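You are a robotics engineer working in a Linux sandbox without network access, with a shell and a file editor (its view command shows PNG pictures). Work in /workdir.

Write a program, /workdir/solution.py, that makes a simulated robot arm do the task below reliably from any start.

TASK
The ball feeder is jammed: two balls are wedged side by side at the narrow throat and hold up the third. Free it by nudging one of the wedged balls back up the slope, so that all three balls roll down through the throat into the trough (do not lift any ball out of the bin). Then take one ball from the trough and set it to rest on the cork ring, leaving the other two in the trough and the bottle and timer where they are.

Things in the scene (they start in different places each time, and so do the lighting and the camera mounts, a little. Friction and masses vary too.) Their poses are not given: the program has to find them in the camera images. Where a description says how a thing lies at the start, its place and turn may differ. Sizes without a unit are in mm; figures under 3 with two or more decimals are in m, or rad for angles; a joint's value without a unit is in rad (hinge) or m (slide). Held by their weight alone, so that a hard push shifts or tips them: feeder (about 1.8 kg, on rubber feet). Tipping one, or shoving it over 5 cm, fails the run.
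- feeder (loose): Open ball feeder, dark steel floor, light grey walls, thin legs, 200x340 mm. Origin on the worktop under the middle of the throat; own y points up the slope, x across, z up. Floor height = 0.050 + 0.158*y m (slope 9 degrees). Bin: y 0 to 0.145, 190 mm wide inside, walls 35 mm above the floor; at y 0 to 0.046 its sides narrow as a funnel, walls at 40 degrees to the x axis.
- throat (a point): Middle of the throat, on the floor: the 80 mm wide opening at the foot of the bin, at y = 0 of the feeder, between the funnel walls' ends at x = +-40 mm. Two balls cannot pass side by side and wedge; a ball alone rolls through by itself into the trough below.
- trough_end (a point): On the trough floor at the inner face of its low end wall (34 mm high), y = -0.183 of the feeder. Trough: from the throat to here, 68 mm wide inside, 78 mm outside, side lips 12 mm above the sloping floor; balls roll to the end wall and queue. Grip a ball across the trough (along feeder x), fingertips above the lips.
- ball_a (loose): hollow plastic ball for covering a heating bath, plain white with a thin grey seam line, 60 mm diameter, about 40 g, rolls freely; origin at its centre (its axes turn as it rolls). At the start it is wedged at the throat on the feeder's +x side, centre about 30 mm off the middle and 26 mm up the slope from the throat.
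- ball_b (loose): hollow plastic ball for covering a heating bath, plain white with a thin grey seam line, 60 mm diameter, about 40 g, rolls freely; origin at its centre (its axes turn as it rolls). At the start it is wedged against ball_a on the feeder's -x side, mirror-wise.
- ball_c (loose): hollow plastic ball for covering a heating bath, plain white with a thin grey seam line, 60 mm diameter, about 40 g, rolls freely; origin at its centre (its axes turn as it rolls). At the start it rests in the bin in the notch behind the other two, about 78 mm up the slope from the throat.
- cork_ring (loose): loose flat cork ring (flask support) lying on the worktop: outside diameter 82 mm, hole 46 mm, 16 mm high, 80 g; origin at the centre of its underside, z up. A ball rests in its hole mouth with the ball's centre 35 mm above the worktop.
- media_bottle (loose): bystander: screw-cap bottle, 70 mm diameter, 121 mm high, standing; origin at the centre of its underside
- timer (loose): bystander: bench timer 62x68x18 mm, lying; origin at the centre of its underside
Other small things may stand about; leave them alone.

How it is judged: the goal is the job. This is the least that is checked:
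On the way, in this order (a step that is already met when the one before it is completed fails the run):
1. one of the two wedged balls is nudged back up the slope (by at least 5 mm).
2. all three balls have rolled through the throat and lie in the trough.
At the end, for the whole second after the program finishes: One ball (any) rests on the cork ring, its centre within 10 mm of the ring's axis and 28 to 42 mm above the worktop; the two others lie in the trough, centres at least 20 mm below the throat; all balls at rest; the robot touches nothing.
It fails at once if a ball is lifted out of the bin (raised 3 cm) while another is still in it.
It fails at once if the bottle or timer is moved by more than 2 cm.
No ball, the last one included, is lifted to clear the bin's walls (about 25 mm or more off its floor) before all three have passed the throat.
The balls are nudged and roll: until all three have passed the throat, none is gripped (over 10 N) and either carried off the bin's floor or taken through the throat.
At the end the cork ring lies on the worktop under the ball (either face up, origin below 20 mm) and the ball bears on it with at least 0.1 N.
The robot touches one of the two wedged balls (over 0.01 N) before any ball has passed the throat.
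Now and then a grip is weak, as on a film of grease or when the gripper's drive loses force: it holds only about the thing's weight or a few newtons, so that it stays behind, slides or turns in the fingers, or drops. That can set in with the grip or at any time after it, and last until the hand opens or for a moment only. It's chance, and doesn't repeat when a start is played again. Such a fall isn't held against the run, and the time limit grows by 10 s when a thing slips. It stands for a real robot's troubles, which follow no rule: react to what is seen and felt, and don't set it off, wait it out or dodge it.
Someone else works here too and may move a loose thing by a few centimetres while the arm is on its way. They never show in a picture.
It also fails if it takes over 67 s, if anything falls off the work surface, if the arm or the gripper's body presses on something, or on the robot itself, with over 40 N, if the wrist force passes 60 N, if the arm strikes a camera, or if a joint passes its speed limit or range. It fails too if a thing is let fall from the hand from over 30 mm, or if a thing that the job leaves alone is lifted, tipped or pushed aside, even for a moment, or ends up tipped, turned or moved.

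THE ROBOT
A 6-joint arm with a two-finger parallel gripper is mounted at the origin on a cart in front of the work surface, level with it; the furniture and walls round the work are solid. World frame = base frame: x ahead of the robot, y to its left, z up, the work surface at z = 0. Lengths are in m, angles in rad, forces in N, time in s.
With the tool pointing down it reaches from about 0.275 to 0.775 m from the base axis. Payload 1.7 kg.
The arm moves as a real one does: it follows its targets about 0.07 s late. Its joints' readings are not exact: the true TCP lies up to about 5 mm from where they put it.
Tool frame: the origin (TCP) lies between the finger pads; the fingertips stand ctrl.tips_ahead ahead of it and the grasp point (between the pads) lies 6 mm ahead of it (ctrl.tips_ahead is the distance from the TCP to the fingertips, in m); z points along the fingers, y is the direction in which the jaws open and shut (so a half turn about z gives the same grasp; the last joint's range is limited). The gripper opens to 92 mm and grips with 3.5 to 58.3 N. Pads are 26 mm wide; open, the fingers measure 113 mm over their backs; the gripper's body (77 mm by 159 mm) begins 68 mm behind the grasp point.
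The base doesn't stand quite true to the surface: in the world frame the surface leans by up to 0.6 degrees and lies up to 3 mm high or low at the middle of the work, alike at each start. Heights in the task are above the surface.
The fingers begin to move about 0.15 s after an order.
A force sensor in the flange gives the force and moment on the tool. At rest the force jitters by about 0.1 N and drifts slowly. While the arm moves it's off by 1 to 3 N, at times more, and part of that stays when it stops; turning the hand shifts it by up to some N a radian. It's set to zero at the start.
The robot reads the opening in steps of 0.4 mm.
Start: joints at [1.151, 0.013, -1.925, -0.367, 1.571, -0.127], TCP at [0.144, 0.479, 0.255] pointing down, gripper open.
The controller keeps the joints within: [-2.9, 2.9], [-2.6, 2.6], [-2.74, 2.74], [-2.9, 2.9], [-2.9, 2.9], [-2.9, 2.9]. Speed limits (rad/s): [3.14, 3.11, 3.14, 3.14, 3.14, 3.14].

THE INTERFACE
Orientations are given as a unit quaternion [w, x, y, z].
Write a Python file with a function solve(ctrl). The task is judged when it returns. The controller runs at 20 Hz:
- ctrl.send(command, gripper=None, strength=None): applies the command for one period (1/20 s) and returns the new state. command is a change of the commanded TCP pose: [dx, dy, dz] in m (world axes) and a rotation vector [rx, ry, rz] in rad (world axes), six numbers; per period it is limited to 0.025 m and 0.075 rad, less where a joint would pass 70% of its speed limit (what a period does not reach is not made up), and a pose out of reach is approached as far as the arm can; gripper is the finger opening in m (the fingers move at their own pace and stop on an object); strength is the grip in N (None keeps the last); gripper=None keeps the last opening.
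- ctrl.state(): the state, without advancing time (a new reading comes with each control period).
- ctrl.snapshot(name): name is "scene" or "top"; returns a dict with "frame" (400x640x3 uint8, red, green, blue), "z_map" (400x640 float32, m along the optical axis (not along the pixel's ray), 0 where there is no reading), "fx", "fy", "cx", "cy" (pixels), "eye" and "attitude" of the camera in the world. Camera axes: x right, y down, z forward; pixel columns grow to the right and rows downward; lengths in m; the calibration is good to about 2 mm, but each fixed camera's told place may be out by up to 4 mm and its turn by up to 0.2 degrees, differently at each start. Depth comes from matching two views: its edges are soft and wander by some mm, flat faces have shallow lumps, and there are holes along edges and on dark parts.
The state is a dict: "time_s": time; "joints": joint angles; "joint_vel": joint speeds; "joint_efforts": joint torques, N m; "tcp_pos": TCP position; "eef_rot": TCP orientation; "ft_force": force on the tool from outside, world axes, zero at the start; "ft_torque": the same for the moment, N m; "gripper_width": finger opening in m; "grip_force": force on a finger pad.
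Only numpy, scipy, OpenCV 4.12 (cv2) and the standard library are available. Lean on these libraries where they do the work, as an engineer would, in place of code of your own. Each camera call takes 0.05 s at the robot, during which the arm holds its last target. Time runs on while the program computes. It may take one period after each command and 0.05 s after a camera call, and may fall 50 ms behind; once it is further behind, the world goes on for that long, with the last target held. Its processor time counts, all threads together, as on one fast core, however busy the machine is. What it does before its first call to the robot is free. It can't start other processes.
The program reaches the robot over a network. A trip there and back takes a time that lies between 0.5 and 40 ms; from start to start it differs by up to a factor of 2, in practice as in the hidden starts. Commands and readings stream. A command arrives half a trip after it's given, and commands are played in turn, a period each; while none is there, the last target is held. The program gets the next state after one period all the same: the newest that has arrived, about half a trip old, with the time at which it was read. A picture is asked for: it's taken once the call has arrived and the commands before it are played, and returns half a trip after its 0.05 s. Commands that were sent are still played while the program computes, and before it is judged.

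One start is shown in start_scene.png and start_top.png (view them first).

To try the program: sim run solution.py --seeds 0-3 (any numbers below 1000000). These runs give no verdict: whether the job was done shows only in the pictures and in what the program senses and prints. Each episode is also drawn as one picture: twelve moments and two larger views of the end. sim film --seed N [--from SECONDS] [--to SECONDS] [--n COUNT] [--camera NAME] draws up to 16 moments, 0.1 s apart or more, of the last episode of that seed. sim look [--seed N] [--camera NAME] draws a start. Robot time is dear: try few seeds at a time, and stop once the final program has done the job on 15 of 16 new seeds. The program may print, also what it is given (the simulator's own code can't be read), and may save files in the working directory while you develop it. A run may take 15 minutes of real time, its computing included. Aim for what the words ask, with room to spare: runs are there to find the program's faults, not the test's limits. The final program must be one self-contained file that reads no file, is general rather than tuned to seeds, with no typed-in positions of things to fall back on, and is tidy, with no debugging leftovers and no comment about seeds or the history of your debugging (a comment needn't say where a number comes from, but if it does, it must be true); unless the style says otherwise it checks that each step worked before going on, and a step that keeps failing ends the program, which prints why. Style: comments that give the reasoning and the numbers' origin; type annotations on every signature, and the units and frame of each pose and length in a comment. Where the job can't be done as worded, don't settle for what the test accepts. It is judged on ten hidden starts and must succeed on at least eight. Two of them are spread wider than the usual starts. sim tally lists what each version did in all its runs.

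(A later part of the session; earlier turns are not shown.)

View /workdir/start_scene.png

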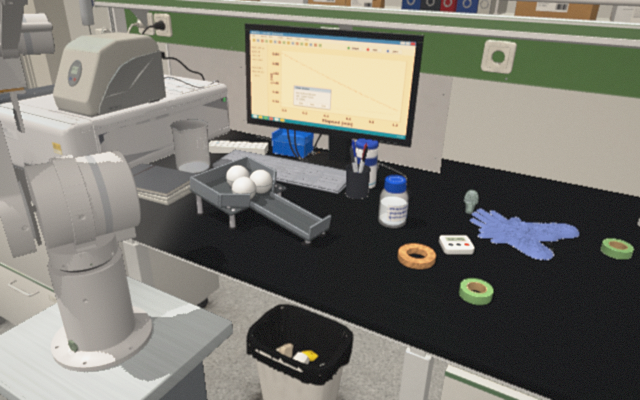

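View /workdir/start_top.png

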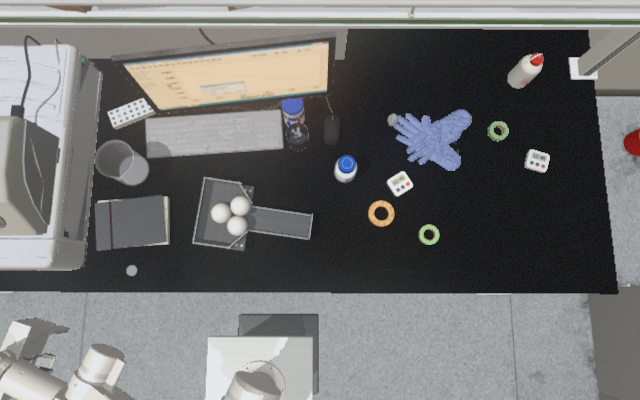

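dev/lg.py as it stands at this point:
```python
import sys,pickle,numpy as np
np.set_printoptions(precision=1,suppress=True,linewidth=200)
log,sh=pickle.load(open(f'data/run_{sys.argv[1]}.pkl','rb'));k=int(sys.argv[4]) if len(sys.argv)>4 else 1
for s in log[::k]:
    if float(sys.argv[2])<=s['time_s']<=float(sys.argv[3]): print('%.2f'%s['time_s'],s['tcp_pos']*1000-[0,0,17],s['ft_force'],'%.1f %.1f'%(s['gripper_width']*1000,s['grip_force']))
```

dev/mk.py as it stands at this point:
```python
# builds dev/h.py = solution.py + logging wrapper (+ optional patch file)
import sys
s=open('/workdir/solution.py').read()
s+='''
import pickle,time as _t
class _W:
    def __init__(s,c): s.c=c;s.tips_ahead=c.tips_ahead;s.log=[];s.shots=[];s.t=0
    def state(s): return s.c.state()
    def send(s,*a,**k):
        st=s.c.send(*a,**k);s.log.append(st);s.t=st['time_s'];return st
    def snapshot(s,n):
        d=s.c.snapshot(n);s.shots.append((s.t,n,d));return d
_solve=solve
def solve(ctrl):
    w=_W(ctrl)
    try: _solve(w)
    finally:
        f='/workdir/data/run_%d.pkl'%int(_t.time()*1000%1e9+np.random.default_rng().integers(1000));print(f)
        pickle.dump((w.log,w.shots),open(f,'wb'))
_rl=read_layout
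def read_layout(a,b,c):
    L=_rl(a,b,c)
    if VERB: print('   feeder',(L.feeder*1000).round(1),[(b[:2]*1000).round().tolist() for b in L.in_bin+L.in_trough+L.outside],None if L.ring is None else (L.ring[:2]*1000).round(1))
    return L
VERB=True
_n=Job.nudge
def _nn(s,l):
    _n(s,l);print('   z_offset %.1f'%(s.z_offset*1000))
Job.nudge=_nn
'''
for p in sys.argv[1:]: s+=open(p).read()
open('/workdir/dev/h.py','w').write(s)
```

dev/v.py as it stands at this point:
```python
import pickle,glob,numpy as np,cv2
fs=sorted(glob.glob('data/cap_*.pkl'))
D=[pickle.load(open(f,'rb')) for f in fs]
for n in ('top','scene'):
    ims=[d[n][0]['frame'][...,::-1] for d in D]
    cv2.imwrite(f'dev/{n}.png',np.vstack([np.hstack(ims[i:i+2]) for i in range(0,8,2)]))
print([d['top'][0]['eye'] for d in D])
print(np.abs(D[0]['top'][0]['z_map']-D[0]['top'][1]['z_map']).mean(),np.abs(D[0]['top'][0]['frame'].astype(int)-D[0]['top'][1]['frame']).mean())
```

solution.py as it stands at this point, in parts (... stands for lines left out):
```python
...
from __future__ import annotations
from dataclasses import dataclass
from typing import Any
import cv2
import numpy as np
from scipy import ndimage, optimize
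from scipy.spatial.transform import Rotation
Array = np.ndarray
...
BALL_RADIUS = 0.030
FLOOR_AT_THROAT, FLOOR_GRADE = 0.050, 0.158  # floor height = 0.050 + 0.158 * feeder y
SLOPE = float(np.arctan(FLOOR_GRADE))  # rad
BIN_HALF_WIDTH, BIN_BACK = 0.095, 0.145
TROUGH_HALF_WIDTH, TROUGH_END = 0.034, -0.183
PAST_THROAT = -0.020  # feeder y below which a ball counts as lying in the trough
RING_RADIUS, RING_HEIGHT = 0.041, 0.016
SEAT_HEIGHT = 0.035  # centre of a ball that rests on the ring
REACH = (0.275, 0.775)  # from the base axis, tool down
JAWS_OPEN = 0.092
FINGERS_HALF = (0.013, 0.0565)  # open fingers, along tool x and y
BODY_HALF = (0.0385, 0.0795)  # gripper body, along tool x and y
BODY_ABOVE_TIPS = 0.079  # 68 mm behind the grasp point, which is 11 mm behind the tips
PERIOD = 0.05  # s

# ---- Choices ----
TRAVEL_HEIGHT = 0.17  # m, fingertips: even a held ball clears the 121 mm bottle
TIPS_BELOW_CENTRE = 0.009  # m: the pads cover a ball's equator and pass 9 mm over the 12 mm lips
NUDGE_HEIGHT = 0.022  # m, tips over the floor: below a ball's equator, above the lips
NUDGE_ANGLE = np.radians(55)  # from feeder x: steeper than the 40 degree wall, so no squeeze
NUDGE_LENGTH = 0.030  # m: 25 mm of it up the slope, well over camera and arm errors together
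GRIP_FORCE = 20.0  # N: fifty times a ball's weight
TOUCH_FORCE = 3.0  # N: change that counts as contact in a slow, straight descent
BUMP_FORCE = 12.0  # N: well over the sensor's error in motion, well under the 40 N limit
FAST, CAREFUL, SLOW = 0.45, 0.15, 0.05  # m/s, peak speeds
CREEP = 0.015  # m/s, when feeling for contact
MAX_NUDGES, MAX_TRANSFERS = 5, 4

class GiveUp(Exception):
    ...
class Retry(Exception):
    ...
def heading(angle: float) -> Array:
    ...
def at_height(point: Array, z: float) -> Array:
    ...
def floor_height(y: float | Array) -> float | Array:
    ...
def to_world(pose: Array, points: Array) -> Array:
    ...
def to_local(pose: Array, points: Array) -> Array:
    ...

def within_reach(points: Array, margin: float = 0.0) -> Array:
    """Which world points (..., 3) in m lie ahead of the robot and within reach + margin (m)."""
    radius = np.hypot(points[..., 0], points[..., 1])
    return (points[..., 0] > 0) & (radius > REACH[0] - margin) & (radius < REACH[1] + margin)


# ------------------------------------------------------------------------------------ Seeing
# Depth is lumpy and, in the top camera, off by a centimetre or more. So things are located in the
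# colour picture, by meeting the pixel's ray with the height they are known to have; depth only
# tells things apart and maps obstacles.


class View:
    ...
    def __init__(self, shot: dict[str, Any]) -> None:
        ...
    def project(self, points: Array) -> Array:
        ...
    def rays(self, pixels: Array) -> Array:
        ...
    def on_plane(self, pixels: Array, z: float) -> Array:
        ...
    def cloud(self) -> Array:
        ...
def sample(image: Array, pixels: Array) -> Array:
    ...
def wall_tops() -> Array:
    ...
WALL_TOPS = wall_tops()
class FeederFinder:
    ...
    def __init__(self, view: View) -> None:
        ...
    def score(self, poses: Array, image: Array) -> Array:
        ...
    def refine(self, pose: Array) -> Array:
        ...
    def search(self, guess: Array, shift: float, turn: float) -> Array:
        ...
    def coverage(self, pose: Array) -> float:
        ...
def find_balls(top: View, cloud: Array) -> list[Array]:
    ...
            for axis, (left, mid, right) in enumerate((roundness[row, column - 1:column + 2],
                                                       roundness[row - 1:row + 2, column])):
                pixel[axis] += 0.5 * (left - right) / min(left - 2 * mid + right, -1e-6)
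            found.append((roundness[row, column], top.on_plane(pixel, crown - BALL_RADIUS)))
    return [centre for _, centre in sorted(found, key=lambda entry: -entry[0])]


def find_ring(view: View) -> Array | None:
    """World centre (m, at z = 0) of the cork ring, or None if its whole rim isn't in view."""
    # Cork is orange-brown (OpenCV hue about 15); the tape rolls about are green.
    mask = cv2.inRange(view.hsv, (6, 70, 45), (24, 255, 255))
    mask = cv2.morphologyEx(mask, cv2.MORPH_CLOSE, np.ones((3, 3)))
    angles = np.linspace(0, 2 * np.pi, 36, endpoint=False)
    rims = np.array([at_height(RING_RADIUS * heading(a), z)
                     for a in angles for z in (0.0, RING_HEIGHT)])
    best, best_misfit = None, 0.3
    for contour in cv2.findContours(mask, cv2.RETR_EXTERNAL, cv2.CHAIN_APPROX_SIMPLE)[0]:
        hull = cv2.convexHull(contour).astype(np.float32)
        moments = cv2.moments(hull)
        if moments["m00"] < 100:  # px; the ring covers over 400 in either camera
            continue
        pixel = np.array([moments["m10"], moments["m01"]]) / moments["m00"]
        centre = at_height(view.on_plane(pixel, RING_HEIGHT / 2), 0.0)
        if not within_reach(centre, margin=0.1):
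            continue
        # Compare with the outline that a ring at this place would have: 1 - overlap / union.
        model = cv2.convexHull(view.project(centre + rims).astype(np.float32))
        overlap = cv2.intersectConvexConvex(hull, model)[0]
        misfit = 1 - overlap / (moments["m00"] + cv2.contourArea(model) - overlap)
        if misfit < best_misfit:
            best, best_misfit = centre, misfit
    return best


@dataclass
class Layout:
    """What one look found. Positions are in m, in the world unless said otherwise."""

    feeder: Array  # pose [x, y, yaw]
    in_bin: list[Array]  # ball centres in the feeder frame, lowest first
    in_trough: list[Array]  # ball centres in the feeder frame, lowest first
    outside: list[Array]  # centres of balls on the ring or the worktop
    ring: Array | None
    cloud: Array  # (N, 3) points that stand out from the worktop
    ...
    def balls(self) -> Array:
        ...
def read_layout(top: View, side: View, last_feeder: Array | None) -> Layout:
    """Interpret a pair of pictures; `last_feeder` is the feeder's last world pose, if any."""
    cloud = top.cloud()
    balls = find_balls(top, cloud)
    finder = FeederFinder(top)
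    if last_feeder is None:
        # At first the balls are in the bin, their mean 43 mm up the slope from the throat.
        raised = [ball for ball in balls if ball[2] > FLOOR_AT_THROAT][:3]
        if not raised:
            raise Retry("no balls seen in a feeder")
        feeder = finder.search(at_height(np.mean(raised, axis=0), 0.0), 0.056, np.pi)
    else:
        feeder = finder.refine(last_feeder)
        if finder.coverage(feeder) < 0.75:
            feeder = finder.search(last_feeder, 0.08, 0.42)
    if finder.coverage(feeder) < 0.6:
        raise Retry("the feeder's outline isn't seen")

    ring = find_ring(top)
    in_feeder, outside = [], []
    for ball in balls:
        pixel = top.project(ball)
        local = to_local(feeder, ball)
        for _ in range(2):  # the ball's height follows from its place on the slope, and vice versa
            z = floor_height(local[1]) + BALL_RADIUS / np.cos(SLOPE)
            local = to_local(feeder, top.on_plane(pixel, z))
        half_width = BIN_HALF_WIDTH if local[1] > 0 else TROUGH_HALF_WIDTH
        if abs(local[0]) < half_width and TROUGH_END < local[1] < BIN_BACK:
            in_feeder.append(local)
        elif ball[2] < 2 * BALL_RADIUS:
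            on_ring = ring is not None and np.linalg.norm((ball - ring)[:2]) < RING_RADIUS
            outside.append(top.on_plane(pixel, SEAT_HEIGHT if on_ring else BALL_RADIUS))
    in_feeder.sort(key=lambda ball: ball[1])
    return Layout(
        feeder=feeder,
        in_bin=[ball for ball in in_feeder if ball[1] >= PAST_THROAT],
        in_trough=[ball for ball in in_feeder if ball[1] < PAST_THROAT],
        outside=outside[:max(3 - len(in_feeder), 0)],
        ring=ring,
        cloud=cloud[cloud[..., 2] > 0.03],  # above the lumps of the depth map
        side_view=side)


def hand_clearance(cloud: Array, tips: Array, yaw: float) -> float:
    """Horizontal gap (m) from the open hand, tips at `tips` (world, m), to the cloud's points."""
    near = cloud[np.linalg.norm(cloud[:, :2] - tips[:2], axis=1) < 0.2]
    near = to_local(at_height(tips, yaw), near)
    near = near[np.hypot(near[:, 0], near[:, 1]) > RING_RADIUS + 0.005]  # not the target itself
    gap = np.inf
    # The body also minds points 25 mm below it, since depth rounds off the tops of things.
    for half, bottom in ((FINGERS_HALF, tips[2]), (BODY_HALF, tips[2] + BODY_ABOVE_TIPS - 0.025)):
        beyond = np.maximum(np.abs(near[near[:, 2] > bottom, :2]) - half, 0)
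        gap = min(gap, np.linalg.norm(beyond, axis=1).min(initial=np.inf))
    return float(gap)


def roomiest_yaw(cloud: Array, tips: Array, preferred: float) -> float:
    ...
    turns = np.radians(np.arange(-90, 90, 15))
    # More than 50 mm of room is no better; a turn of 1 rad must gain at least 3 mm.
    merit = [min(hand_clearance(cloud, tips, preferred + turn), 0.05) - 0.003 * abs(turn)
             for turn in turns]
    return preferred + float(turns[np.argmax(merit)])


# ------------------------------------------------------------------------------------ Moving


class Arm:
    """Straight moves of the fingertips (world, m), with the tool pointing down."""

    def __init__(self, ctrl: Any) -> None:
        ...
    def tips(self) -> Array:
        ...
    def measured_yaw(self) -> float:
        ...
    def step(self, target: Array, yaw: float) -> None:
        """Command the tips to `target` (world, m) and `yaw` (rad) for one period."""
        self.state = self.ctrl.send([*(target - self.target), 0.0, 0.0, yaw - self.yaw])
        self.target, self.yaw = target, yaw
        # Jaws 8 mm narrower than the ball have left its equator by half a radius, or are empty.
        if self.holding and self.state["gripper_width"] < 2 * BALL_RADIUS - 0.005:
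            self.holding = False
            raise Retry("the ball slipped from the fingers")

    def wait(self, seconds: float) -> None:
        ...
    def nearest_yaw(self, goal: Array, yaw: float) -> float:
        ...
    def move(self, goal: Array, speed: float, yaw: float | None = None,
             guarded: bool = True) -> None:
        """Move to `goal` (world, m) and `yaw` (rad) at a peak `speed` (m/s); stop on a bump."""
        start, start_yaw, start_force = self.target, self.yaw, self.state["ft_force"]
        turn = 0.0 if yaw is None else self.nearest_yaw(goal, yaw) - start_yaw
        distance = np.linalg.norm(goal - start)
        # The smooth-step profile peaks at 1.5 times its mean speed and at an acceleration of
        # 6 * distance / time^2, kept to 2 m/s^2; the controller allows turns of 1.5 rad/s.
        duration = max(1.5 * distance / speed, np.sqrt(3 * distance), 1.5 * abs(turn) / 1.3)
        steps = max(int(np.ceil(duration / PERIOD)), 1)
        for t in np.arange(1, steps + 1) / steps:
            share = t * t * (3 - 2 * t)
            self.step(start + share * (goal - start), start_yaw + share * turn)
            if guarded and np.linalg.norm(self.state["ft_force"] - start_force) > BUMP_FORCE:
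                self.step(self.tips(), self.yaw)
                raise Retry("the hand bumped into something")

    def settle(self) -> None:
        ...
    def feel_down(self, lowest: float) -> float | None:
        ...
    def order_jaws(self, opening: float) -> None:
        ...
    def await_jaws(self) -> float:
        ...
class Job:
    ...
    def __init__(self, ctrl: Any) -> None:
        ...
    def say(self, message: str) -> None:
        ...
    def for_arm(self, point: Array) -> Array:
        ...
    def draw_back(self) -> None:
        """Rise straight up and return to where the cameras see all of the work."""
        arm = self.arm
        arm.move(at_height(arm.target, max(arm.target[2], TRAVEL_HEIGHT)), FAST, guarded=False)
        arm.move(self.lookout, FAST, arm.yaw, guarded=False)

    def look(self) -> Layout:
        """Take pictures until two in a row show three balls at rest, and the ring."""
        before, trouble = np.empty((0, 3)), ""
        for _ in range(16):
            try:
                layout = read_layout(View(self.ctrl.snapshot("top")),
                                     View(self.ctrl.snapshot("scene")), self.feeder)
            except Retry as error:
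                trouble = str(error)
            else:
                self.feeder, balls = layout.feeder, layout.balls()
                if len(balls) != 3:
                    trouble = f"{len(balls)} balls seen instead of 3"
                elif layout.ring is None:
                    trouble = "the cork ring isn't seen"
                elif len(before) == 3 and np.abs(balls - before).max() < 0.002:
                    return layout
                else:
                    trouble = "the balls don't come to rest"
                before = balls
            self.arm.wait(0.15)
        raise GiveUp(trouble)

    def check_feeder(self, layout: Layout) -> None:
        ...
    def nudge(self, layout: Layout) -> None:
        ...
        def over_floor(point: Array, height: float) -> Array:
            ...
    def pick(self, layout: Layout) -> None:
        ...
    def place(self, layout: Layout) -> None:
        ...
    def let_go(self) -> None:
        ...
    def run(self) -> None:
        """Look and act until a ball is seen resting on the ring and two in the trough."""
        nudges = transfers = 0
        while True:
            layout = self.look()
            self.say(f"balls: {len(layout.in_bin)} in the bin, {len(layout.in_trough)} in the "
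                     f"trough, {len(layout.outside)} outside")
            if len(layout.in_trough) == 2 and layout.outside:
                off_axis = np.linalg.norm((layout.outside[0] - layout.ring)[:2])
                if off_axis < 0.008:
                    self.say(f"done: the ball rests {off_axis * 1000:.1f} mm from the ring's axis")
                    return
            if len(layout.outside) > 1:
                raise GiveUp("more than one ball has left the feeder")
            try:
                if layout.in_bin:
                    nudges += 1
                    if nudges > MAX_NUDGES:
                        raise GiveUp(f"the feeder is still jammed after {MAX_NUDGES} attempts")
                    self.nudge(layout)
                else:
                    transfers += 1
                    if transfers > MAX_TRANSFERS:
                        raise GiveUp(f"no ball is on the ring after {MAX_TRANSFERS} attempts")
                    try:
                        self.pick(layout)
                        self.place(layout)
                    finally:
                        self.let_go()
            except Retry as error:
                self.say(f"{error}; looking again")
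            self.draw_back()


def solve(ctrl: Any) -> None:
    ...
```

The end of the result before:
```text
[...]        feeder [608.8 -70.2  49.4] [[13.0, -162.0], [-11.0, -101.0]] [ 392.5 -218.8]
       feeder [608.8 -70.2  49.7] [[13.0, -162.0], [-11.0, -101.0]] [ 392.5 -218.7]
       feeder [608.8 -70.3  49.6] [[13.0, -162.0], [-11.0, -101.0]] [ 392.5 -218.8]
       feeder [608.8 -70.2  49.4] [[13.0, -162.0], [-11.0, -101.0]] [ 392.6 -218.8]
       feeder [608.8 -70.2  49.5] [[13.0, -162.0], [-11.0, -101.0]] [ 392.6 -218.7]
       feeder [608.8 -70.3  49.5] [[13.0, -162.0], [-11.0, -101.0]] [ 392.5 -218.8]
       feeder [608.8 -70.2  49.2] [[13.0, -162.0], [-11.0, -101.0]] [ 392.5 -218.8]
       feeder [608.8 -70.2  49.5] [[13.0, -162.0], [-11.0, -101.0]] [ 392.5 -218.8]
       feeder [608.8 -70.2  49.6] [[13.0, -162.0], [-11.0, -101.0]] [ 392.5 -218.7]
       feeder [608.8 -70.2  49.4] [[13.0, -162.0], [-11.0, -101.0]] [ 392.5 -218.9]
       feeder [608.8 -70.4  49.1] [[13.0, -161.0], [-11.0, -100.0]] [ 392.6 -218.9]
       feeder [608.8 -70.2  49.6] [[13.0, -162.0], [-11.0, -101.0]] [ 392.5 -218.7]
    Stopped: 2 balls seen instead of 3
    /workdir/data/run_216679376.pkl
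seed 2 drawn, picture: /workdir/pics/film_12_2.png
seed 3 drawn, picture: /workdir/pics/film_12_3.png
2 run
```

```bash
cd /workdir; rm data/run_216679376.pkl; sim film --seed 2 --from 17.5 --to 21 --n 12; sim film --seed 3 --from 28.6 --to 31.4 --n 12;  python3 dev/lg.py 216655072 13 17 3
```

```text
picture: /workdir/pics/part_0_2.png
picture: /workdir/pics/part_1_3.png
13.03 [524.5  -7.9 121.2] [ 0.1  0.1 -0.9] 91.9 0.0
13.18 [524.6  -7.9 120.2] [ 0.1 -0.2 -0.1] 91.9 0.0
13.39 [525.2  -8.  120.7] [ 0.4 -0.1 -0.3] 91.9 0.0
13.54 [526.9  -8.2 119. ] [-0.5  0.3  0.6] 91.9 0.0
13.69 [525.5  -8.  107.4] [ 0.4 -0.4  0.1] 91.9 0.0
13.84 [525.1  -8.   95.5] [ 0.3 -0.9  0.1] 91.9 0.0
13.99 [525.   -8.   84.2] [-0.4 -0.1  0.2] 91.9 0.0
14.14 [524.9  -8.   74.3] [0.8 0.3 0.8] 91.9 0.0
14.29 [524.8  -7.9  67.6] [ 0.2  0.1 -0.7] 91.9 0.0
14.44 [524.9  -7.9  65.7] [ 0.3 -0.   0.7] 91.9 0.0
14.59 [524.9  -8.   65.7] [0.2 0.1 0.2] 91.9 0.0
14.74 [524.8  -7.9  65.6] [-1.2  0.9  0.1] 67.3 0.5
14.89 [524.8  -7.9  65.6] [-0.4  0.5  0.2] 59.3 20.0
15.04 [524.7  -7.9  66.2] [-0.1 -0.3 -0.2] 59.3 20.0
15.19 [522.8  -7.7  74.9] [-0.2  1.2 -1.8] 59.3 20.0
15.34 [523.8  -7.8  94.8] [-0.   0.5  0.3] 59.3 20.0
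15.49 [524.   -7.8 116.9] [-0.7  0.   0.5] 59.3 20.0
15.64 [524.3  -7.9 139.2] [ 0.2 -0.3  0.3] 59.7 3.5
15.79 [524.6  -7.9 158. ] [-0.4  0.4  0.9] 59.3 20.0
15.94 [525.   -7.9 169.4] [0.9 0.6 0.4] 59.3 20.0
16.09 [526.  -9. 172.] [-0.6  2.1  0.1] 59.3 20.0
16.24 [532.5 -27.1 172.4] [ 0.8 -0.4  0. ] 59.3 20.0
16.39 [539.8 -50.7 170.8] [ 0.4 -1.  -0.2] 59.3 20.0
16.54 [546.7 -72.6 170.5] [-0.5 -1.3 -0.1] 59.3 20.0
16.69 [553.9 -94.  170.6] [-0.9  0.2 -1.1] 59.3 20.0
16.84 [ 561.  -115.3  170.5] [-0.6 -0.2 -0.5] 59.3 20.0
16.99 [ 568.1 -136.7  170.5] [ 0.9 -0.4 -1.3] 59.3 20.0
```

View /workdir/pics/part_0_2.png

View /workdir/pics/part_1_3.png

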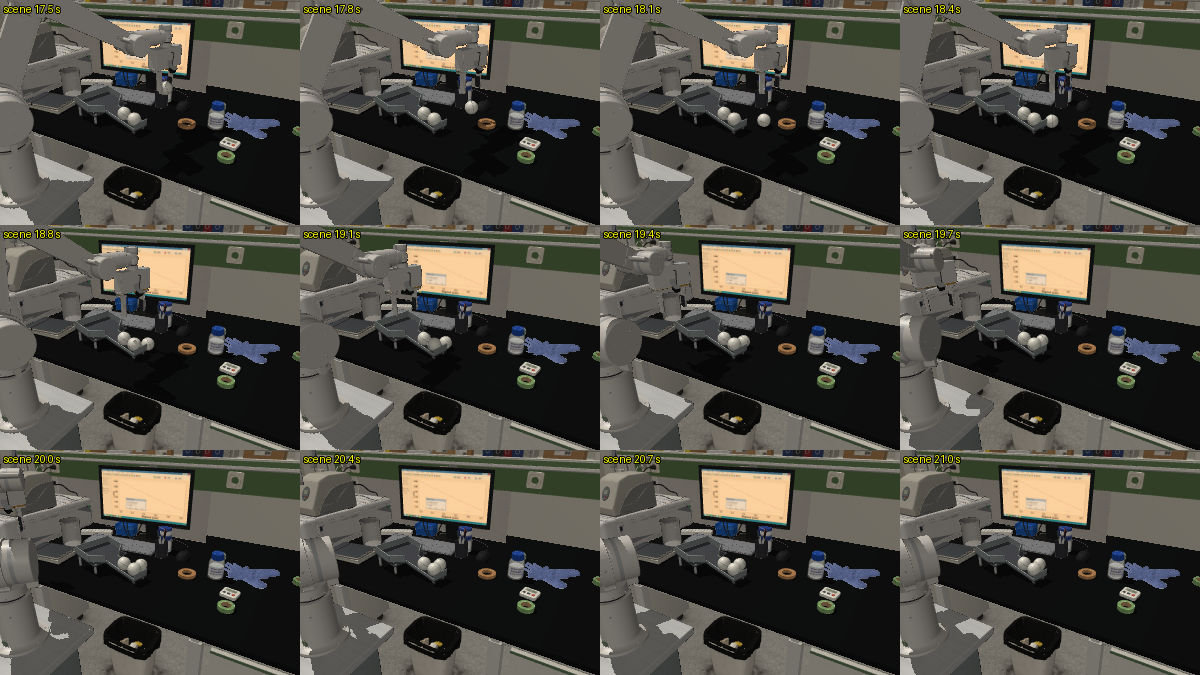

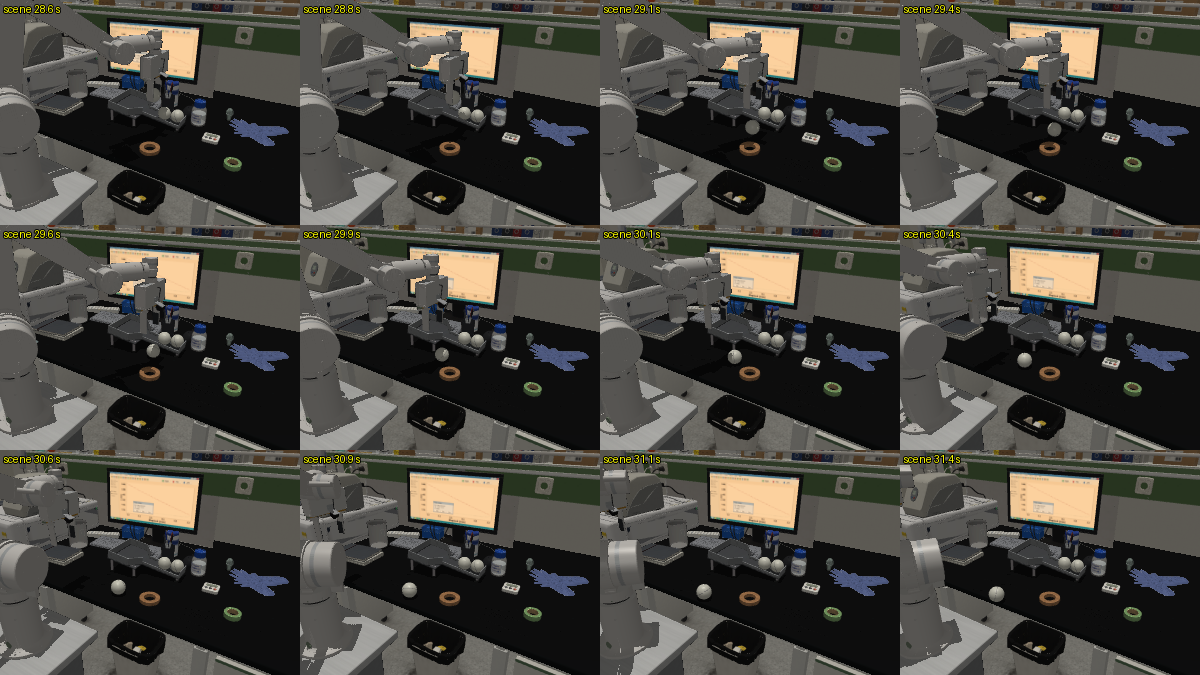

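```bash
cd /workdir; python3 - <<'E'
s=open('solution.py').read()
def between(a,b,new):
    global s
    i=s.index(a);j=s.index(b,i);s=s[:i]+new+s[j:]
def rep(a,b):
    global s
    assert s.count(a)==1,a
    s=s.replace(a,b)
between('def find_ring','@dataclass','''def find_ring(view: View, near_rim_only: bool = False) -> Array | None:
    """World centre (m, at z = 0) of the cork ring, or None if it isn't clearly seen.

    The scene camera needs `near_rim_only`: a ball on or over the ring hides the far rim from it.
    """
    # Cork is orange-brown (OpenCV hue about 15); the tape rolls about are green.
    mask = cv2.inRange(view.hsv, (6, 70, 45), (24, 255, 255))
    mask = cv2.morphologyEx(mask, cv2.MORPH_CLOSE, np.ones((3, 3)))
    rims = np.array([at_height(RING_RADIUS * heading(angle), z)
                     for angle in np.radians(np.arange(0, 360, 10)) for z in (0.0, RING_HEIGHT)])
    # Picture directions in which the outline's extent is measured; 0 to 180 degrees is downward.
    angles = np.radians(np.arange(0, 181 if near_rim_only else 360, 10))
    directions = np.column_stack([np.cos(angles), np.sin(angles)])
    best, best_misfit = None, 1.5  # px, root mean square
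    for contour in cv2.findContours(mask, cv2.RETR_EXTERNAL, cv2.CHAIN_APPROX_NONE)[0]:
        outline = contour[:, 0]
        pixel = outline.mean(axis=0)
        if len(outline) < 40 or not within_reach(view.on_plane(pixel, 0.0), margin=0.1):
            continue
        extent = (outline @ directions.T).max(axis=0)
        for _ in range(3):  # shift a model ring until its extents match
            centre = at_height(view.on_plane(pixel, RING_HEIGHT / 2), 0.0)
            error = extent - (view.project(centre + rims) @ directions.T).max(axis=0)
            pixel = pixel + np.linalg.lstsq(directions, error)[0]
        misfit = np.sqrt(np.mean(error ** 2))
        if misfit < best_misfit:
            best, best_misfit = centre, misfit
    return best


''')
rep('''    cloud: Array  # (N, 3) points that stand out from the worktop''','''    obstacles: Array  # (N, 3) points on whatever stands on the worktop''')
rep('''    in_feeder.sort(key=lambda ball: ball[1])
''','''    in_feeder.sort(key=lambda ball: ball[1])
    # Things as flat as the timer drown in the depth map's lumps, but show on the black worktop.
    bright = top.grey > 70
    cloud[bright, 2] = np.maximum(cloud[bright, 2], FLAT_THINGS)
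''')
rep('''        cloud=cloud[cloud[..., 2] > 0.03],  # above the lumps of the depth map''','''        obstacles=cloud[(bright | (cloud[..., 2] > 0.03)) & within_reach(cloud, margin=0.2)],''')
between('def hand_clearance','# ---------','''def box_distance(points: Array, half: tuple[float, float]) -> Array:
    """Signed horizontal distance (m) of points (N, 3) from a centred box of half sizes (m)."""
    return (np.abs(points[:, :2]) - half).max(axis=1)


def roomiest_yaw(obstacles: Array, tips: Array, preferred: float) -> float:
    """World yaw (rad) with most room for the open hand at `tips` (world, m).

    Where there is room all round, it is `preferred`.
    """
    distance = np.linalg.norm(obstacles[:, :2] - tips[:2], axis=1)
    near = obstacles[(distance > RING_RADIUS) & (distance < 0.15)]  # not the target itself

    def merit(turn: float) -> float:
        """The gap (m) at preferred + turn (rad), up to an ample 50 mm, less 3 mm a radian."""
        local = to_local(at_height(tips, preferred + turn), near)
        fingers = box_distance(local[local[:, 2] > tips[2]], FINGERS_HALF)
        body = box_distance(local[local[:, 2] > tips[2] + BODY_ABOVE_TIPS - MARGIN], BODY_HALF)
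        return np.concatenate([fingers, body]).min(initial=0.05) - 0.003 * abs(turn)

    return preferred + float(max(np.radians(np.arange(-90, 90, 15)), key=merit))


def carry_height(obstacles: Array, start: Array, end: Array) -> float:
    """Lowest height (m) of the tips for carrying a ball from `start` to `end` (world, m)."""
    line, offsets = (end - start)[:2], obstacles[:, :2] - start[:2]
    share = np.clip(offsets @ line / max(line @ line, 1e-9), 0, 1)
    aside = np.linalg.norm(offsets - share[:, None] * line, axis=1)
    # The hand may turn on the way, so ball with fingers, and body, each count as a disc.
    under_ball = obstacles[aside < BALL_RADIUS + FINGERS_HALF[0] + MARGIN, 2]
    under_body = obstacles[aside < np.hypot(*BODY_HALF) + MARGIN, 2]
    return MARGIN + max(under_ball.max(initial=FLAT_THINGS) + BALL_RADIUS - TIPS_BELOW_CENTRE,
                        under_body.max(initial=0.0) - BODY_ABOVE_TIPS)


''')
rep('''TIPS_BELOW_CENTRE =''','''MARGIN = 0.015  # m kept from obstacles: covers the errors of depth, cameras and arm
FLAT_THINGS = 0.022  # m, height assumed for the ring, the 18 mm timer and the like
TIPS_BELOW_CENTRE =''')
rep('''GRIP_FORCE = 20.0''','''JAWS_ON_BALL = 0.052  # m: narrow enough to grip, too wide to squirt out a slipping ball
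GRIP_FORCE = 20.0''')
rep('''        # Jaws 8 mm narrower than the ball have left its equator by half a radius, or are empty.''','''        # Jaws 5 mm narrower than the ball have left its equator by 12 mm, or are empty.''')
rep('''            self.step(start + share * (goal - start), start_yaw + share * turn)
''','''            point = start + share * (goal - start)
            point[:2] *= max(1.0, keep_out / np.hypot(*point[:2]))
            self.step(point, start_yaw + share * turn)
''')
rep('''        for t in np.arange(1, steps + 1) / steps:''','''        # A line that would cut close past the base is bent round it.
        keep_out = min(REACH[0] + 0.04, np.hypot(*start[:2]), np.hypot(*goal[:2]))
        for t in np.arange(1, steps + 1) / steps:''')
rep('''        arm.move(self.lookout, FAST, arm.yaw, guarded=False)
''','''        arm.move(self.lookout, FAST, arm.yaw, guarded=False)
        arm.settle()
''')
rep("for _ in range(16):","for _ in range(30):  # about 8 s, in which a dropped ball can roll out")
between('    def pick(','    def run(','''    def pick(self, layout: Layout) -> Array:
        """Grip the ball outside the feeder, if there is one, else the last in the queue.

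        Returns where the tips are then (world, m).
        """
        arm = self.arm
        if layout.outside:
            ball = layout.outside[0]
            yaw = roomiest_yaw(layout.obstacles, ball - [0.0, 0.0, TIPS_BELOW_CENTRE], arm.yaw)
        else:
            # No ball leans on the last one, so the others stay put. It usually lies against a lip;
            # aiming a little toward the middle keeps the jaws from pressing it into that lip.
            ball = to_world(layout.feeder, layout.in_trough[-1] * [0.7, 1.0, 1.0])
            yaw = layout.feeder[2] + np.pi / 2  # tool y across the trough
        if not within_reach(ball):
            raise GiveUp("the ball lies out of reach")
        grip = self.for_arm(at_height(ball, ball[2] - TIPS_BELOW_CENTRE))
        arm.order_jaws(JAWS_OPEN)
        arm.move(at_height(grip, TRAVEL_HEIGHT), FAST, yaw)
        arm.move(at_height(grip, grip[2] + 0.055), CAREFUL)  # just above the ball's top
        arm.settle()
        self.check_feeder(layout)
        arm.move(grip, SLOW * 1.5)
        arm.wait(0.1)
        arm.order_jaws(JAWS_ON_BALL)
        width = arm.await_jaws()
        if abs(width - 2 * BALL_RADIUS) > 0.004:
            self.let_go()
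            raise Retry(f"the jaws shut to {width * 1000:.0f} mm, not on a ball's equator")
        arm.holding = True
        return grip

    def carry(self, layout: Layout) -> None:
        """Take the gripped ball to just above the ring.

        A ball that drops rolls on for long, and one that hits an edge from a height shoots off.
        So it travels low and slowly, and beside the trough, not over the other balls.
        """
        arm = self.arm
        start, ring = arm.target, layout.ring
        if layout.outside:
            via, lift = start, 0.0
        else:
            # Beside the trough (feeder frame, m) the fingers clear both it and the bin.
            exits = to_world(layout.feeder, np.array([[-0.11, -0.08, 0.0], [0.11, -0.08, 0.0]]))
            via = min(exits, key=lambda point: np.linalg.norm(point - ring)
                      + 3 * carry_height(layout.obstacles, point, ring))  # low counts more than short
            lift = start[2] + 0.045  # the ball's underside passes over the funnel walls' ends
        others = layout.obstacles[np.linalg.norm(layout.obstacles[:, :2] - start[:2], axis=1)
                                  > RING_RADIUS]  # without the ball itself
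        height = carry_height(others, via, ring) + self.z_offset
        arm.move(at_height(start, max(lift, height)), CAREFUL / 2)
        if arm.state["grip_force"] < GRIP_FORCE / 2:
            raise Retry("the grip is weak")
        arm.move(at_height(via, arm.target[2]), CAREFUL)
        arm.move(at_height(via, height), CAREFUL)
        arm.move(at_height(ring, height), CAREFUL,
                 roomiest_yaw(layout.obstacles, at_height(ring, SEAT_TIPS), arm.yaw))

    def seat(self, layout: Layout) -> None:
        """Lower the ball until the ring bears it, following the ring if that has been moved."""
        arm = self.arm
        hover, aim = arm.target[2], layout.ring
        then = find_ring(layout.side_view, near_rim_only=True)

        def ring_now() -> Array:
            """The ring's world centre (m): the top camera's, plus the shift seen from the side."""
            now = find_ring(View(self.ctrl.snapshot("scene")), near_rim_only=True)
            return aim if then is None or now is None else layout.ring + now - then

        arm.settle()
        ring = ring_now()
        for _ in range(3):
            if np.linalg.norm(ring - aim) > 0.005:  # more than the scene camera's scatter
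                self.say(f"the ring was moved by {np.linalg.norm(ring - aim) * 1000:.0f} mm")
                hover = max(hover, carry_height(layout.obstacles, aim, ring) + self.z_offset)
                aim = ring
                arm.move(at_height(arm.target, hover), CAREFUL)
                arm.move(at_height(aim, hover), CAREFUL / 2,
                         roomiest_yaw(layout.obstacles, at_height(aim, SEAT_TIPS), arm.yaw))
            seat = self.for_arm(at_height(aim, SEAT_TIPS))
            arm.move(at_height(seat, seat[2] + 0.018), CAREFUL / 2)  # 7 mm above a hit on the rim
            # A weakly held ball slides up in the jaws unfelt; so stop before the tips meet cork.
            arm.feel_down(seat[2] - 0.007)
            ring = ring_now()
            # The ring's mouth, 23 mm in radius, centres a ball that is let go well inside it.
            if np.linalg.norm(ring - aim) < 0.012:
                return
        raise Retry("the ring won't stay under the ball")

    def let_go(self) -> None:
        """Open the jaws where they are."""
        self.arm.holding = False
        self.arm.order_jaws(JAWS_OPEN)
        self.arm.await_jaws()

    def transfer(self, layout: Layout) -> None:
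        """Move one ball to the ring; if that goes wrong while it is held, put it back."""
        arm = self.arm
        grip = self.pick(layout)
        grip_yaw = arm.yaw
        try:
            self.carry(layout)
            self.seat(layout)
        except Retry:
            if arm.holding:
                if np.linalg.norm((arm.target - grip)[:2]) > 0.003:
                    arm.move(at_height(arm.target, TRAVEL_HEIGHT), CAREFUL, guarded=False)
                    arm.move(at_height(grip, TRAVEL_HEIGHT), CAREFUL, grip_yaw)
                arm.move(at_height(grip, grip[2] + 0.012), CAREFUL)
                arm.feel_down(grip[2])
                self.let_go()
            raise
        self.let_go()

''')
between('''                    try:
                        self.pick(layout)''','''            except Retry as error:
                self.say''','''                    self.transfer(layout)
''')
rep('''NUDGE_HEIGHT =''','''SEAT_TIPS = SEAT_HEIGHT - TIPS_BELOW_CENTRE  # m, height of the tips when the ball is seated
NUDGE_HEIGHT =''')
open('solution.py','w').write(s)
m=open('dev/mk.py').read()
m=m.replace("s.shots.append((s.t,n,d))","len(s.shots)<40 and s.shots.append((s.t,n,dict(d,z_map=d['z_map'].astype(np.float16) if n=='scene' else d['z_map'])))")
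m=m.replace("    if VERB: print(","    if VERB and len(L.balls())!=3 or c is None: print(")
m=m.replace("Job.nudge=_nn","""Job.nudge=_nn
_fd=Arm.feel_down
def _f(s,l):
    r=_fd(s,l);print('   feel',None if r is None else round((r-l)*1000,1),'above limit');return r
Arm.feel_down=_f
_fr=find_ring
def find_ring(v,near_rim_only=False):
    r=_fr(v,near_rim_only)
    if near_rim_only: print('   side ring',None if r is None else (r[:2]*1000).round(1))
    return r
_ch=carry_height
def carry_height(*a):
    r=_ch(*a);print('   carry h %.0f'%(r*1000),end='');return r
""")
open('dev/mk.py','w').write(m)
E
cat > dev/o4.py <<'E'
import sys,pickle,glob,numpy as np
sys.path.insert(0,'/workdir');import solution as S
np.set_printoptions(precision=1,suppress=True,linewidth=200)
for f in sorted(glob.glob('data/run*')):
    print(f);t0=-9
    for t,n,d in pickle.load(open(f,'rb'))[1]:
        if t>t0+1 or n=='scene' and t==t0:
            r=S.find_ring(S.View(d),n=='scene');print('%.1f'%t,n,None if r is None else r[:2]*1000,end=' | ');t0=t
    print()
for f in sorted(glob.glob('data/cap_*.pkl')):
    d=pickle.load(open(f,'rb'));top,side=S.View(d['top'][0]),S.View(d['scene'][0]);L=S.read_layout(top,side,None)
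    ex=S.to_world(L.feeder,np.array([[-0.11, -0.08, 0.0], [0.11, -0.08, 0.0]]))
    print(L.ring*1000,(S.find_ring(side,True)-L.ring)*1000,[round(S.carry_height(L.obstacles,e,L.ring)*1000) for e in ex],np.degrees(S.roomiest_yaw(L.obstacles,S.at_height(L.ring,.026),L.feeder[2]+np.pi/2)),len(L.obstacles))
E
python3 dev/o4.py
```

```text
data/run_216333272.pkl
0.0 top [ 492.6 -284.4] | 0.0 scene [ 488.3 -287.2] | 3.4 scene [ 488.  -287.1] | 9.8 top [ 492.6 -284.3] | 9.8 scene [ 488.1 -287.2] | 12.8 scene [ 488.4 -287.4] | 18.4 top [ 492.6 -284.4] | 18.4 scene [ 488.  -287.2] | 21.4 scene [ 488.6 -287.4] | 27.6 scene [ 488.2 -287.6] | 33.5 top [ 492.8 -284.8] | 33.5 scene [ 488.7 -287.5] | 34.5 top [ 492.7 -284.7] | 34.5 scene [ 488.6 -287.6] | 
data/run_216398448.pkl
0.0 top [ 328.9 -272.5] | 0.0 scene [ 329.1 -279.9] | 3.4 scene [ 328.9 -280. ] | 9.9 top [ 328.7 -272.5] | 9.9 scene [ 329.1 -279.9] | 13.1 scene [ 328.9 -280.2] | 20.6 scene [ 329.1 -280. ] | 26.1 top [ 328.3 -272.1] | 26.1 scene [ 328.4 -279.7] | 30.3 scene [ 328.5 -279.9] | 34.7 scene [ 319.7 -282.2] | 40.1 top [ 319.4 -274.3] | 40.1 scene [ 319.2 -282. ] | 44.4 scene [ 319.3 -282.3] | 50.5 top [ 317.6 -275. ] | 50.5 scene [ 317.2 -282.7] | 51.6 top [ 317.3 -275. ] | 51.6 scene [ 317.2 -282.8] | 
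data/run_216655072.pkl
0.0 top [ 619.5 -291.6] | 0.0 scene [ 610.3 -290. ] | 3.5 scene [ 610.3 -290. ] | 9.9 top [ 619.4 -291.5] | 9.9 scene [ 610.5 -290. ] | 13.2 scene [ 609.9 -290.2] | 20.8 top [ 637.  -301.9] | 22.1 top [ 637.  -301.9] | 23.4 top [ 636.9 -301.9] | 24.8 top [ 637.1 -302. ] | 26.6 top [ 636.9 -301.9] | 26.6 scene [ 627.9 -300.3] | 30.6 scene [ 627.3 -300.2] | 36.4 scene [ 627.4 -300.7] | 42.8 top [ 639.2 -300.4] | 42.8 scene [ 630.2 -299. ] | 
[ 405.9 -240.     0. ] [-1.3  3.7  0. ] [58, 139] 92.84737814441692 82687
[ 492.6 -284.4    0. ] [-4.2 -2.8  0. ] [77, 65] 73.1786226311033 85504
[ 328.9 -272.5    0. ] [ 0.1 -7.4  0. ] [60, 87] 105.33755853794283 82656
[ 619.5 -291.6    0. ] [-9.   1.8  0. ] [80, 58] 90.87913998108134 84005
[ 539.3 -349.     0. ] [1.2 0.4 0. ] [72, 63] 67.43511387979315 84109
[ 464.1 -227.4    0. ] [ 0.8 -0.4  0. ] [72, 80] 75.3988338993436 84995
[ 373.5 -232.2    0. ] [1.1 3.4 0. ] [58, 82] 85.84958678149349 83949
[ 631.6 -317.2    0. ] [-7.8 -2.2  0. ] [81, 58] 5.711053703008743 81411
```

```bash
cd /workdir; mkdir -p old; mv data/run* old/; python3 dev/mk.py; sim run dev/h.py --seeds 1-4 --film
```

```text
seed 1: ran (29.22 s, 0.26 s of it while the program computed)
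  peaks (forces smoothed over 0.04 s; joint_speed as a share of its limit): {'wrist_N': 12.28, 'joint_speed': 0.56}
  printed:
       feeder [595.3 105.4 267.7] [[34.0, 26.0], [-30.0, 26.0], [1.0, 80.0]] [ 328.9 -272.5]
    [  0.5 s] balls: 3 in the bin, 0 in the trough, 0 outside
       feel 15.3 above limit
       z_offset 1.2
    [ 10.3 s] balls: 0 in the bin, 3 in the trough, 0 outside
       carry h 60   carry h 133   carry h 60   side ring [ 329.1 -279.9]
       side ring [ 329.  -280.1]
       feel 14.0 above limit
       side ring [ 329. -280.]
    [ 27.8 s] balls: 0 in the bin, 2 in the trough, 1 outside
    [ 27.8 s] done: the ball rests 3.3 mm from the ring's axis
    /workdir/data/run_217035960.pkl
seed 2: ran (28.66 s, 0.19 s of it while the program computed)
  peaks (forces smoothed over 0.04 s; joint_speed as a share of its limit): {'wrist_N': 14.14, 'joint_speed': 0.48}; upsets: ['cork_ring was moved 19 mm at 18.0 s']
  printed:
       feeder [ 523.1   33.2 -246.5] [[32.0, 27.0], [-32.0, 28.0], [0.0, 83.0]] [ 619.5 -291.6]
    [  0.5 s] balls: 3 in the bin, 0 in the trough, 0 outside
       feel 14.6 above limit
       z_offset 0.5
    [ 10.3 s] balls: 0 in the bin, 3 in the trough, 0 outside
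       carry h 137   carry h 62   carry h 62   side ring [ 610.3 -289.9]
       side ring [ 626.4 -298.8]
    [ 20.0 s] the ring was moved by 18 mm
       carry h 62   feel 8.1 above limit
       side ring [ 626.8 -300. ]
    [ 27.2 s] balls: 0 in the bin, 2 in the trough, 1 outside
    [ 27.2 s] done: the ball rests 2.5 mm from the ring's axis
    /workdir/data/run_217029498.pkl
seed 3: ran (38.65 s, 0.23 s of it while the program computed)
  peaks (forces smoothed over 0.04 s; joint_speed as a share of its limit): {'wrist_N': 12.45, 'joint_speed': 0.5}; upsets: ['cork_ring was moved 25 mm at 2.8 s']
  printed:
       feeder [608.8 -70.2  49.7] [[34.0, 24.0], [-31.0, 25.0], [1.0, 80.0]] [ 405.9 -240. ]
    [  0.5 s] balls: 3 in the bin, 0 in the trough, 0 outside
       feel 13.0 above limit
       z_offset -1.1
    [ 11.4 s] balls: 2 in the bin, 1 in the trough, 0 outside
       z_offset -1.1
    [ 21.6 s] balls: 0 in the bin, 3 in the trough, 0 outside
       carry h 58   carry h 143   carry h 58   side ring [ 392.1 -214.8]
       side ring [ 392.2 -214.8]
       feel 5.4 above limit
       side ring [ 392.3 -214.6]
    [ 37.2 s] balls: 0 in the bin, 2 in the trough, 1 outside
    [ 37.2 s] done: the ball rests 1.2 mm from the ring's axis
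    /workdir/data/run_217056222.pkl
seed 4: ran (28.94 s, 0.23 s of it while the program computed)
  peaks (forces smoothed over 0.04 s; joint_speed as a share of its limit): {'wrist_N': 10.61, 'joint_speed': 0.47}
  printed:
       feeder [ 550.8   72.9 -254.8] [[32.0, 26.0], [-31.0, 26.0], [1.0, 81.0]] [ 464.1 -227.4]
    [  0.5 s] balls: 3 in the bin, 0 in the trough, 0 outside
       feel 14.4 above limit
       z_offset 0.4
    [ 10.3 s] balls: 0 in the bin, 3 in the trough, 0 outside
       carry h 121   carry h 120   carry h 121   side ring [ 465.1 -227.9]
       side ring [ 464.9 -227.9]
       feel 8.0 above limit
       side ring [ 464.8 -227.9]
    [ 27.5 s] balls: 0 in the bin, 2 in the trough, 1 outside
    [ 27.5 s] done: the ball rests 2.3 mm from the ring's axis
    /workdir/data/run_217034359.pkl
seed 1 drawn, picture: /workdir/pics/film_16_1.png
seed 2 drawn, picture: /workdir/pics/film_16_2.png
seed 3 drawn, picture: /workdir/pics/film_16_3.png
seed 4 drawn, picture: /workdir/pics/film_16_4.png
4 run
```

View /workdir/pics/film_16_4.png

```bash
cd /workdir; python3 dev/lg.py 217035960 14.3 24.5 4; cat > dev/o5.py <<'E'
import sys,pickle,glob,numpy as np
sys.path.insert(0,'/workdir');import solution as S
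np.set_printoptions(precision=0,suppress=True,linewidth=200)
for f in sorted(glob.glob('data/run*')):
    last=None;print(f)
    for t,n,d in pickle.load(open(f,'rb'))[1]:
        if n=='top':
            v=S.View(d);L=S.read_layout(v,v,last);last=L.feeder
            if len(L.in_trough)==3:
                ob=S.to_local(L.feeder,L.obstacles)
                for sx in(-1,1):
                    e=S.to_world(L.feeder,np.array([sx*.11,-.08,0]));h=S.carry_height(L.obstacles,e,L.ring)
                    print(sx,round(h*1000),S.to_local(L.feeder,L.ring)*1000,end=' ')
                m=(abs(ob[:,0])<.2)&(abs(ob[:,1]+.1)<.06)&(ob[:,2]>.03);print('x extent',ob[m,0].min().round(3),ob[m,0].max().round(3))
E
python3 dev/o5.py
```

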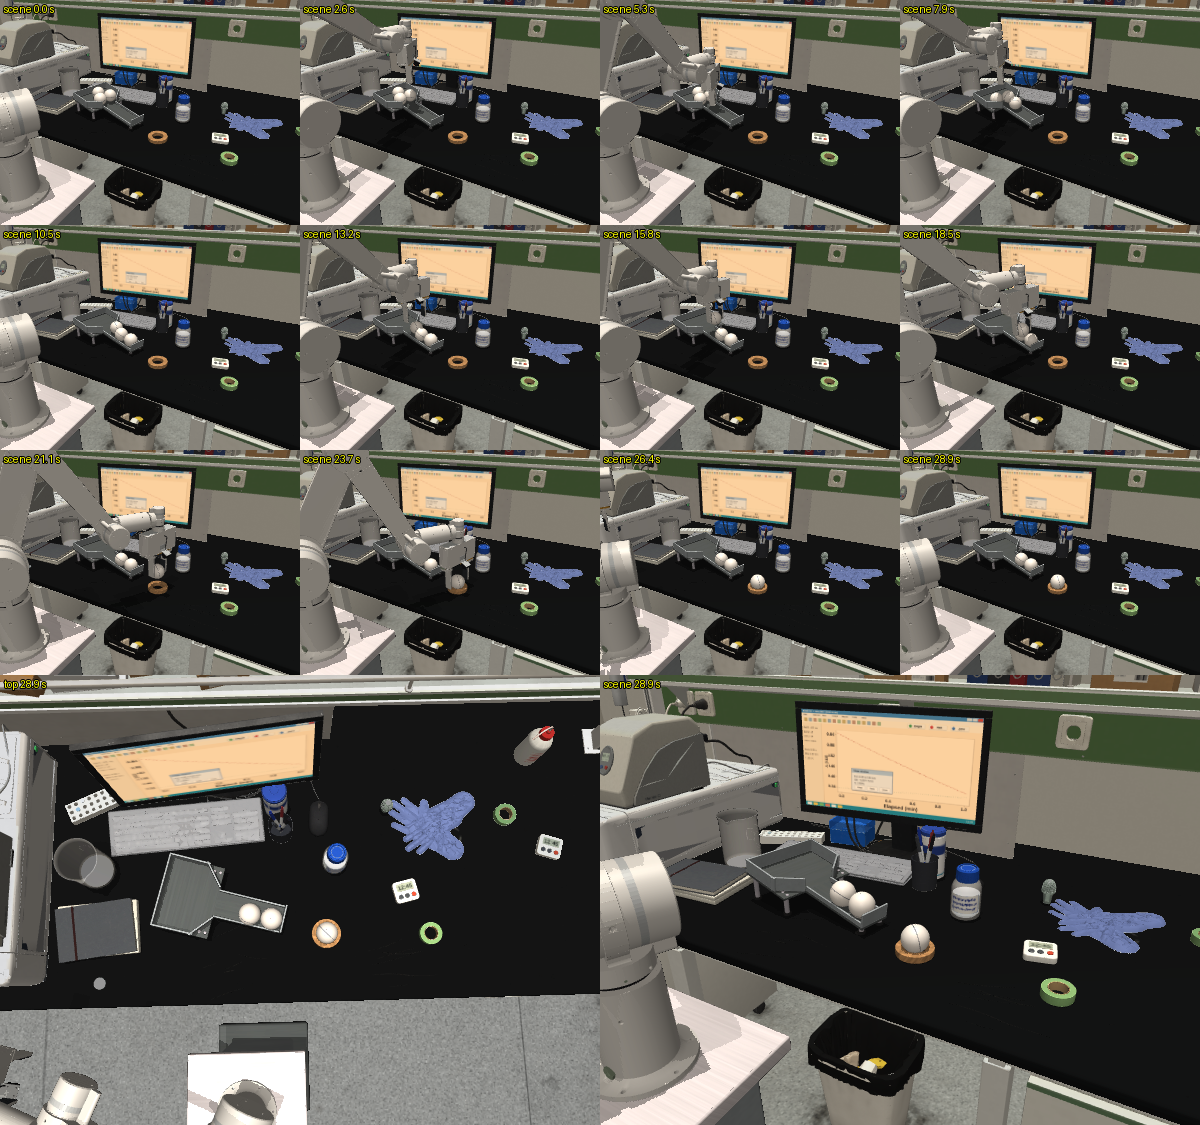

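```text
14.30 [614.4  68.4  71.8] [1.7 2.4 0.2] 91.9 0.0
14.50 [614.4  68.4  66.2] [ 1.3  3.  -0.6] 91.9 0.0
14.70 [614.4  68.5  66.2] [2.  2.6 0.2] 91.9 0.0
14.90 [614.4  68.5  66.2] [1.5 2.8 0.1] 59.3 20.0
15.10 [614.4  68.5  66.2] [1.7 2.3 0.3] 59.3 20.0
15.30 [613.   68.5  70.9] [ 1.1  3.1 -1.6] 59.3 20.0
15.50 [614.1  68.5  87.4] [ 2.2  2.4 -0.8] 59.3 20.0
15.70 [614.6  68.5 102.6] [ 1.3  1.5 -1.3] 59.3 20.0
15.90 [614.8  68.5 111.6] [ 1.7  2.4 -0.9] 59.3 20.0
16.10 [612.3  68.5 112.2] [ 1.7  2.1 -0.6] 59.3 11.2
16.30 [597.1  59.8 111.1] [ 2.1  3.8 -0.3] 59.0 20.0
16.50 [576.1  45.6 111.4] [ 1.6  2.2 -0.7] 59.0 20.0
16.70 [552.1  29.7 111.4] [ 2.   2.8 -0.5] 59.0 20.0
16.90 [530.1  14.9 111.5] [ 2.7  2.1 -0.6] 59.0 20.0
17.10 [514.7   4.1 111.8] [ 1.6  2.9 -0.5] 59.0 20.0
17.30 [510.6  -0.3 112.1] [ 1.6  2.6 -0.4] 59.0 20.0
17.50 [512.4  -0.5  96.9] [ 2.3  2.7 -0.5] 59.0 20.0
17.70 [510.8  -0.3  68.7] [ 2.4  3.9 -1.3] 59.0 20.0
17.90 [510.   -0.9  60.7] [2.3 3.1 0.2] 59.0 20.0
18.10 [507.1  -5.2  60.6] [ 2.8  2.5 -0.2] 59.0 20.0
18.30 [501.6 -13.6  61.1] [ 2.2  2.8 -0.4] 59.0 20.0
18.50 [493.6 -25.6  61. ] [0.4 1.8 0.8] 59.0 20.0
18.70 [483.5 -40.6  61. ] [ 1.  -0.1  0.3] 59.0 20.0
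18.90 [471.8 -58.1  61. ] [-0.1 -0.9  1. ] 59.0 20.0
19.10 [458.7 -77.6  61.1] [-1.3  0.2 -1. ] 59.0 20.0
19.30 [444.7 -98.6  61.1] [-2.4 -1.3 -1.6] 59.0 20.0
19.50 [ 430.  -120.5   61.1] [-3.7  0.2  0.3] 59.0 20.0
19.70 [ 415.1 -142.8   61.1] [-6.4 -1.9  0.7] 59.0 20.0
19.90 [ 400.3 -164.9   61.2] [-6.4  1.  -0.5] 59.0 20.0
20.10 [ 385.9 -186.4   61.2] [-7.7  2.5 -1.5] 59.0 20.0
20.30 [ 372.4 -206.7   61.2] [-7.9  2.3 -1.3] 59.0 20.0
20.50 [ 360.  -225.1   61.2] [-7.4  4.  -0.8] 59.0 20.0
20.70 [ 349.2 -241.3   61.2] [-6.8  4.6  0.7] 59.0 20.0
20.90 [ 339.9 -254.3   61.2] [-8.7  2.8 -1.1] 59.0 20.0
21.10 [ 332.8 -263.8   61.3] [-7.6  5.6 -0.5] 59.0 20.0
21.30 [ 329.5 -270.6   62.6] [-7.5  6.3 -0.3] 59.0 20.0
21.50 [ 328.7 -272.6   62.2] [-8.2  6.2 -0.1] 59.0 20.0
21.77 [ 328.4 -272.3   60.9] [-7.6  6.1  0.4] 59.0 20.0
21.97 [ 329.5 -273.4   50.8] [-8.2  5.6 -0.8] 59.0 20.0
22.17 [ 328.1 -271.8   43.5] [-7.3  6.1  0.3] 59.0 20.0
22.37 [ 329.1 -273.    45. ] [-7.9  6.3  0.1] 59.0 20.0
22.57 [ 328.8 -272.7   41.4] [-7.5  6.4 -0.1] 59.0 20.0
22.77 [ 328.6 -272.5   37.8] [-7.7  6.1  0.4] 59.0 20.0
22.97 [ 328.6 -272.5   34.8] [-7.4  6.3  1.2] 59.0 20.0
23.23 [ 328.4 -272.2   34.6] [-7.2  6.   0.5] 59.0 20.0
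23.43 [ 328.4 -272.2   35. ] [-7.8  6.4  0.3] 84.7 0.0
23.63 [ 328.6 -272.4   35.6] [-7.9  6.1 -0.1] 91.9 0.0
23.83 [ 327.2 -270.9   38.5] [-7.1  5.3 -1.4] 91.9 0.0
24.03 [ 325.5 -269.    83.8] [-6.2  6.7 -0.6] 91.9 0.0
24.23 [ 327.8 -271.6  147.9] [-8.3  6.4  0.8] 91.9 0.0
24.43 [ 328.8 -272.7  173.7] [-7.7  6.  -0.3] 91.9 0.0
data/run_217029498.pkl
-1 134 [ 173. -291.    0.] 1 58 [ 173. -291.    0.] x extent -0.042 0.052
-1 137 [ 173. -291.    0.] 1 62 [ 173. -291.    0.] x extent -0.039 0.045
data/run_217034359.pkl
-1 126 [  -7. -312.    0.] 1 121 [  -7. -312.    0.] x extent -0.041 0.049
-1 121 [  -8. -312.    0.] 1 120 [  -8. -312.    0.] x extent -0.042 0.046
data/run_217035960.pkl
-1 58 [-357. -294.    0.] 1 135 [-357. -294.    0.] x extent -0.044 0.053
-1 60 [-357. -294.    0.] 1 133 [-357. -294.    0.] x extent -0.044 0.057
data/run_217056222.pkl
-1 58 [-223. -137.    0.] 1 144 [-223. -137.    0.] x extent -0.041 0.2
-1 58 [-222. -137.    0.] 1 143 [-222. -137.    0.] x extent -0.039 0.2
```

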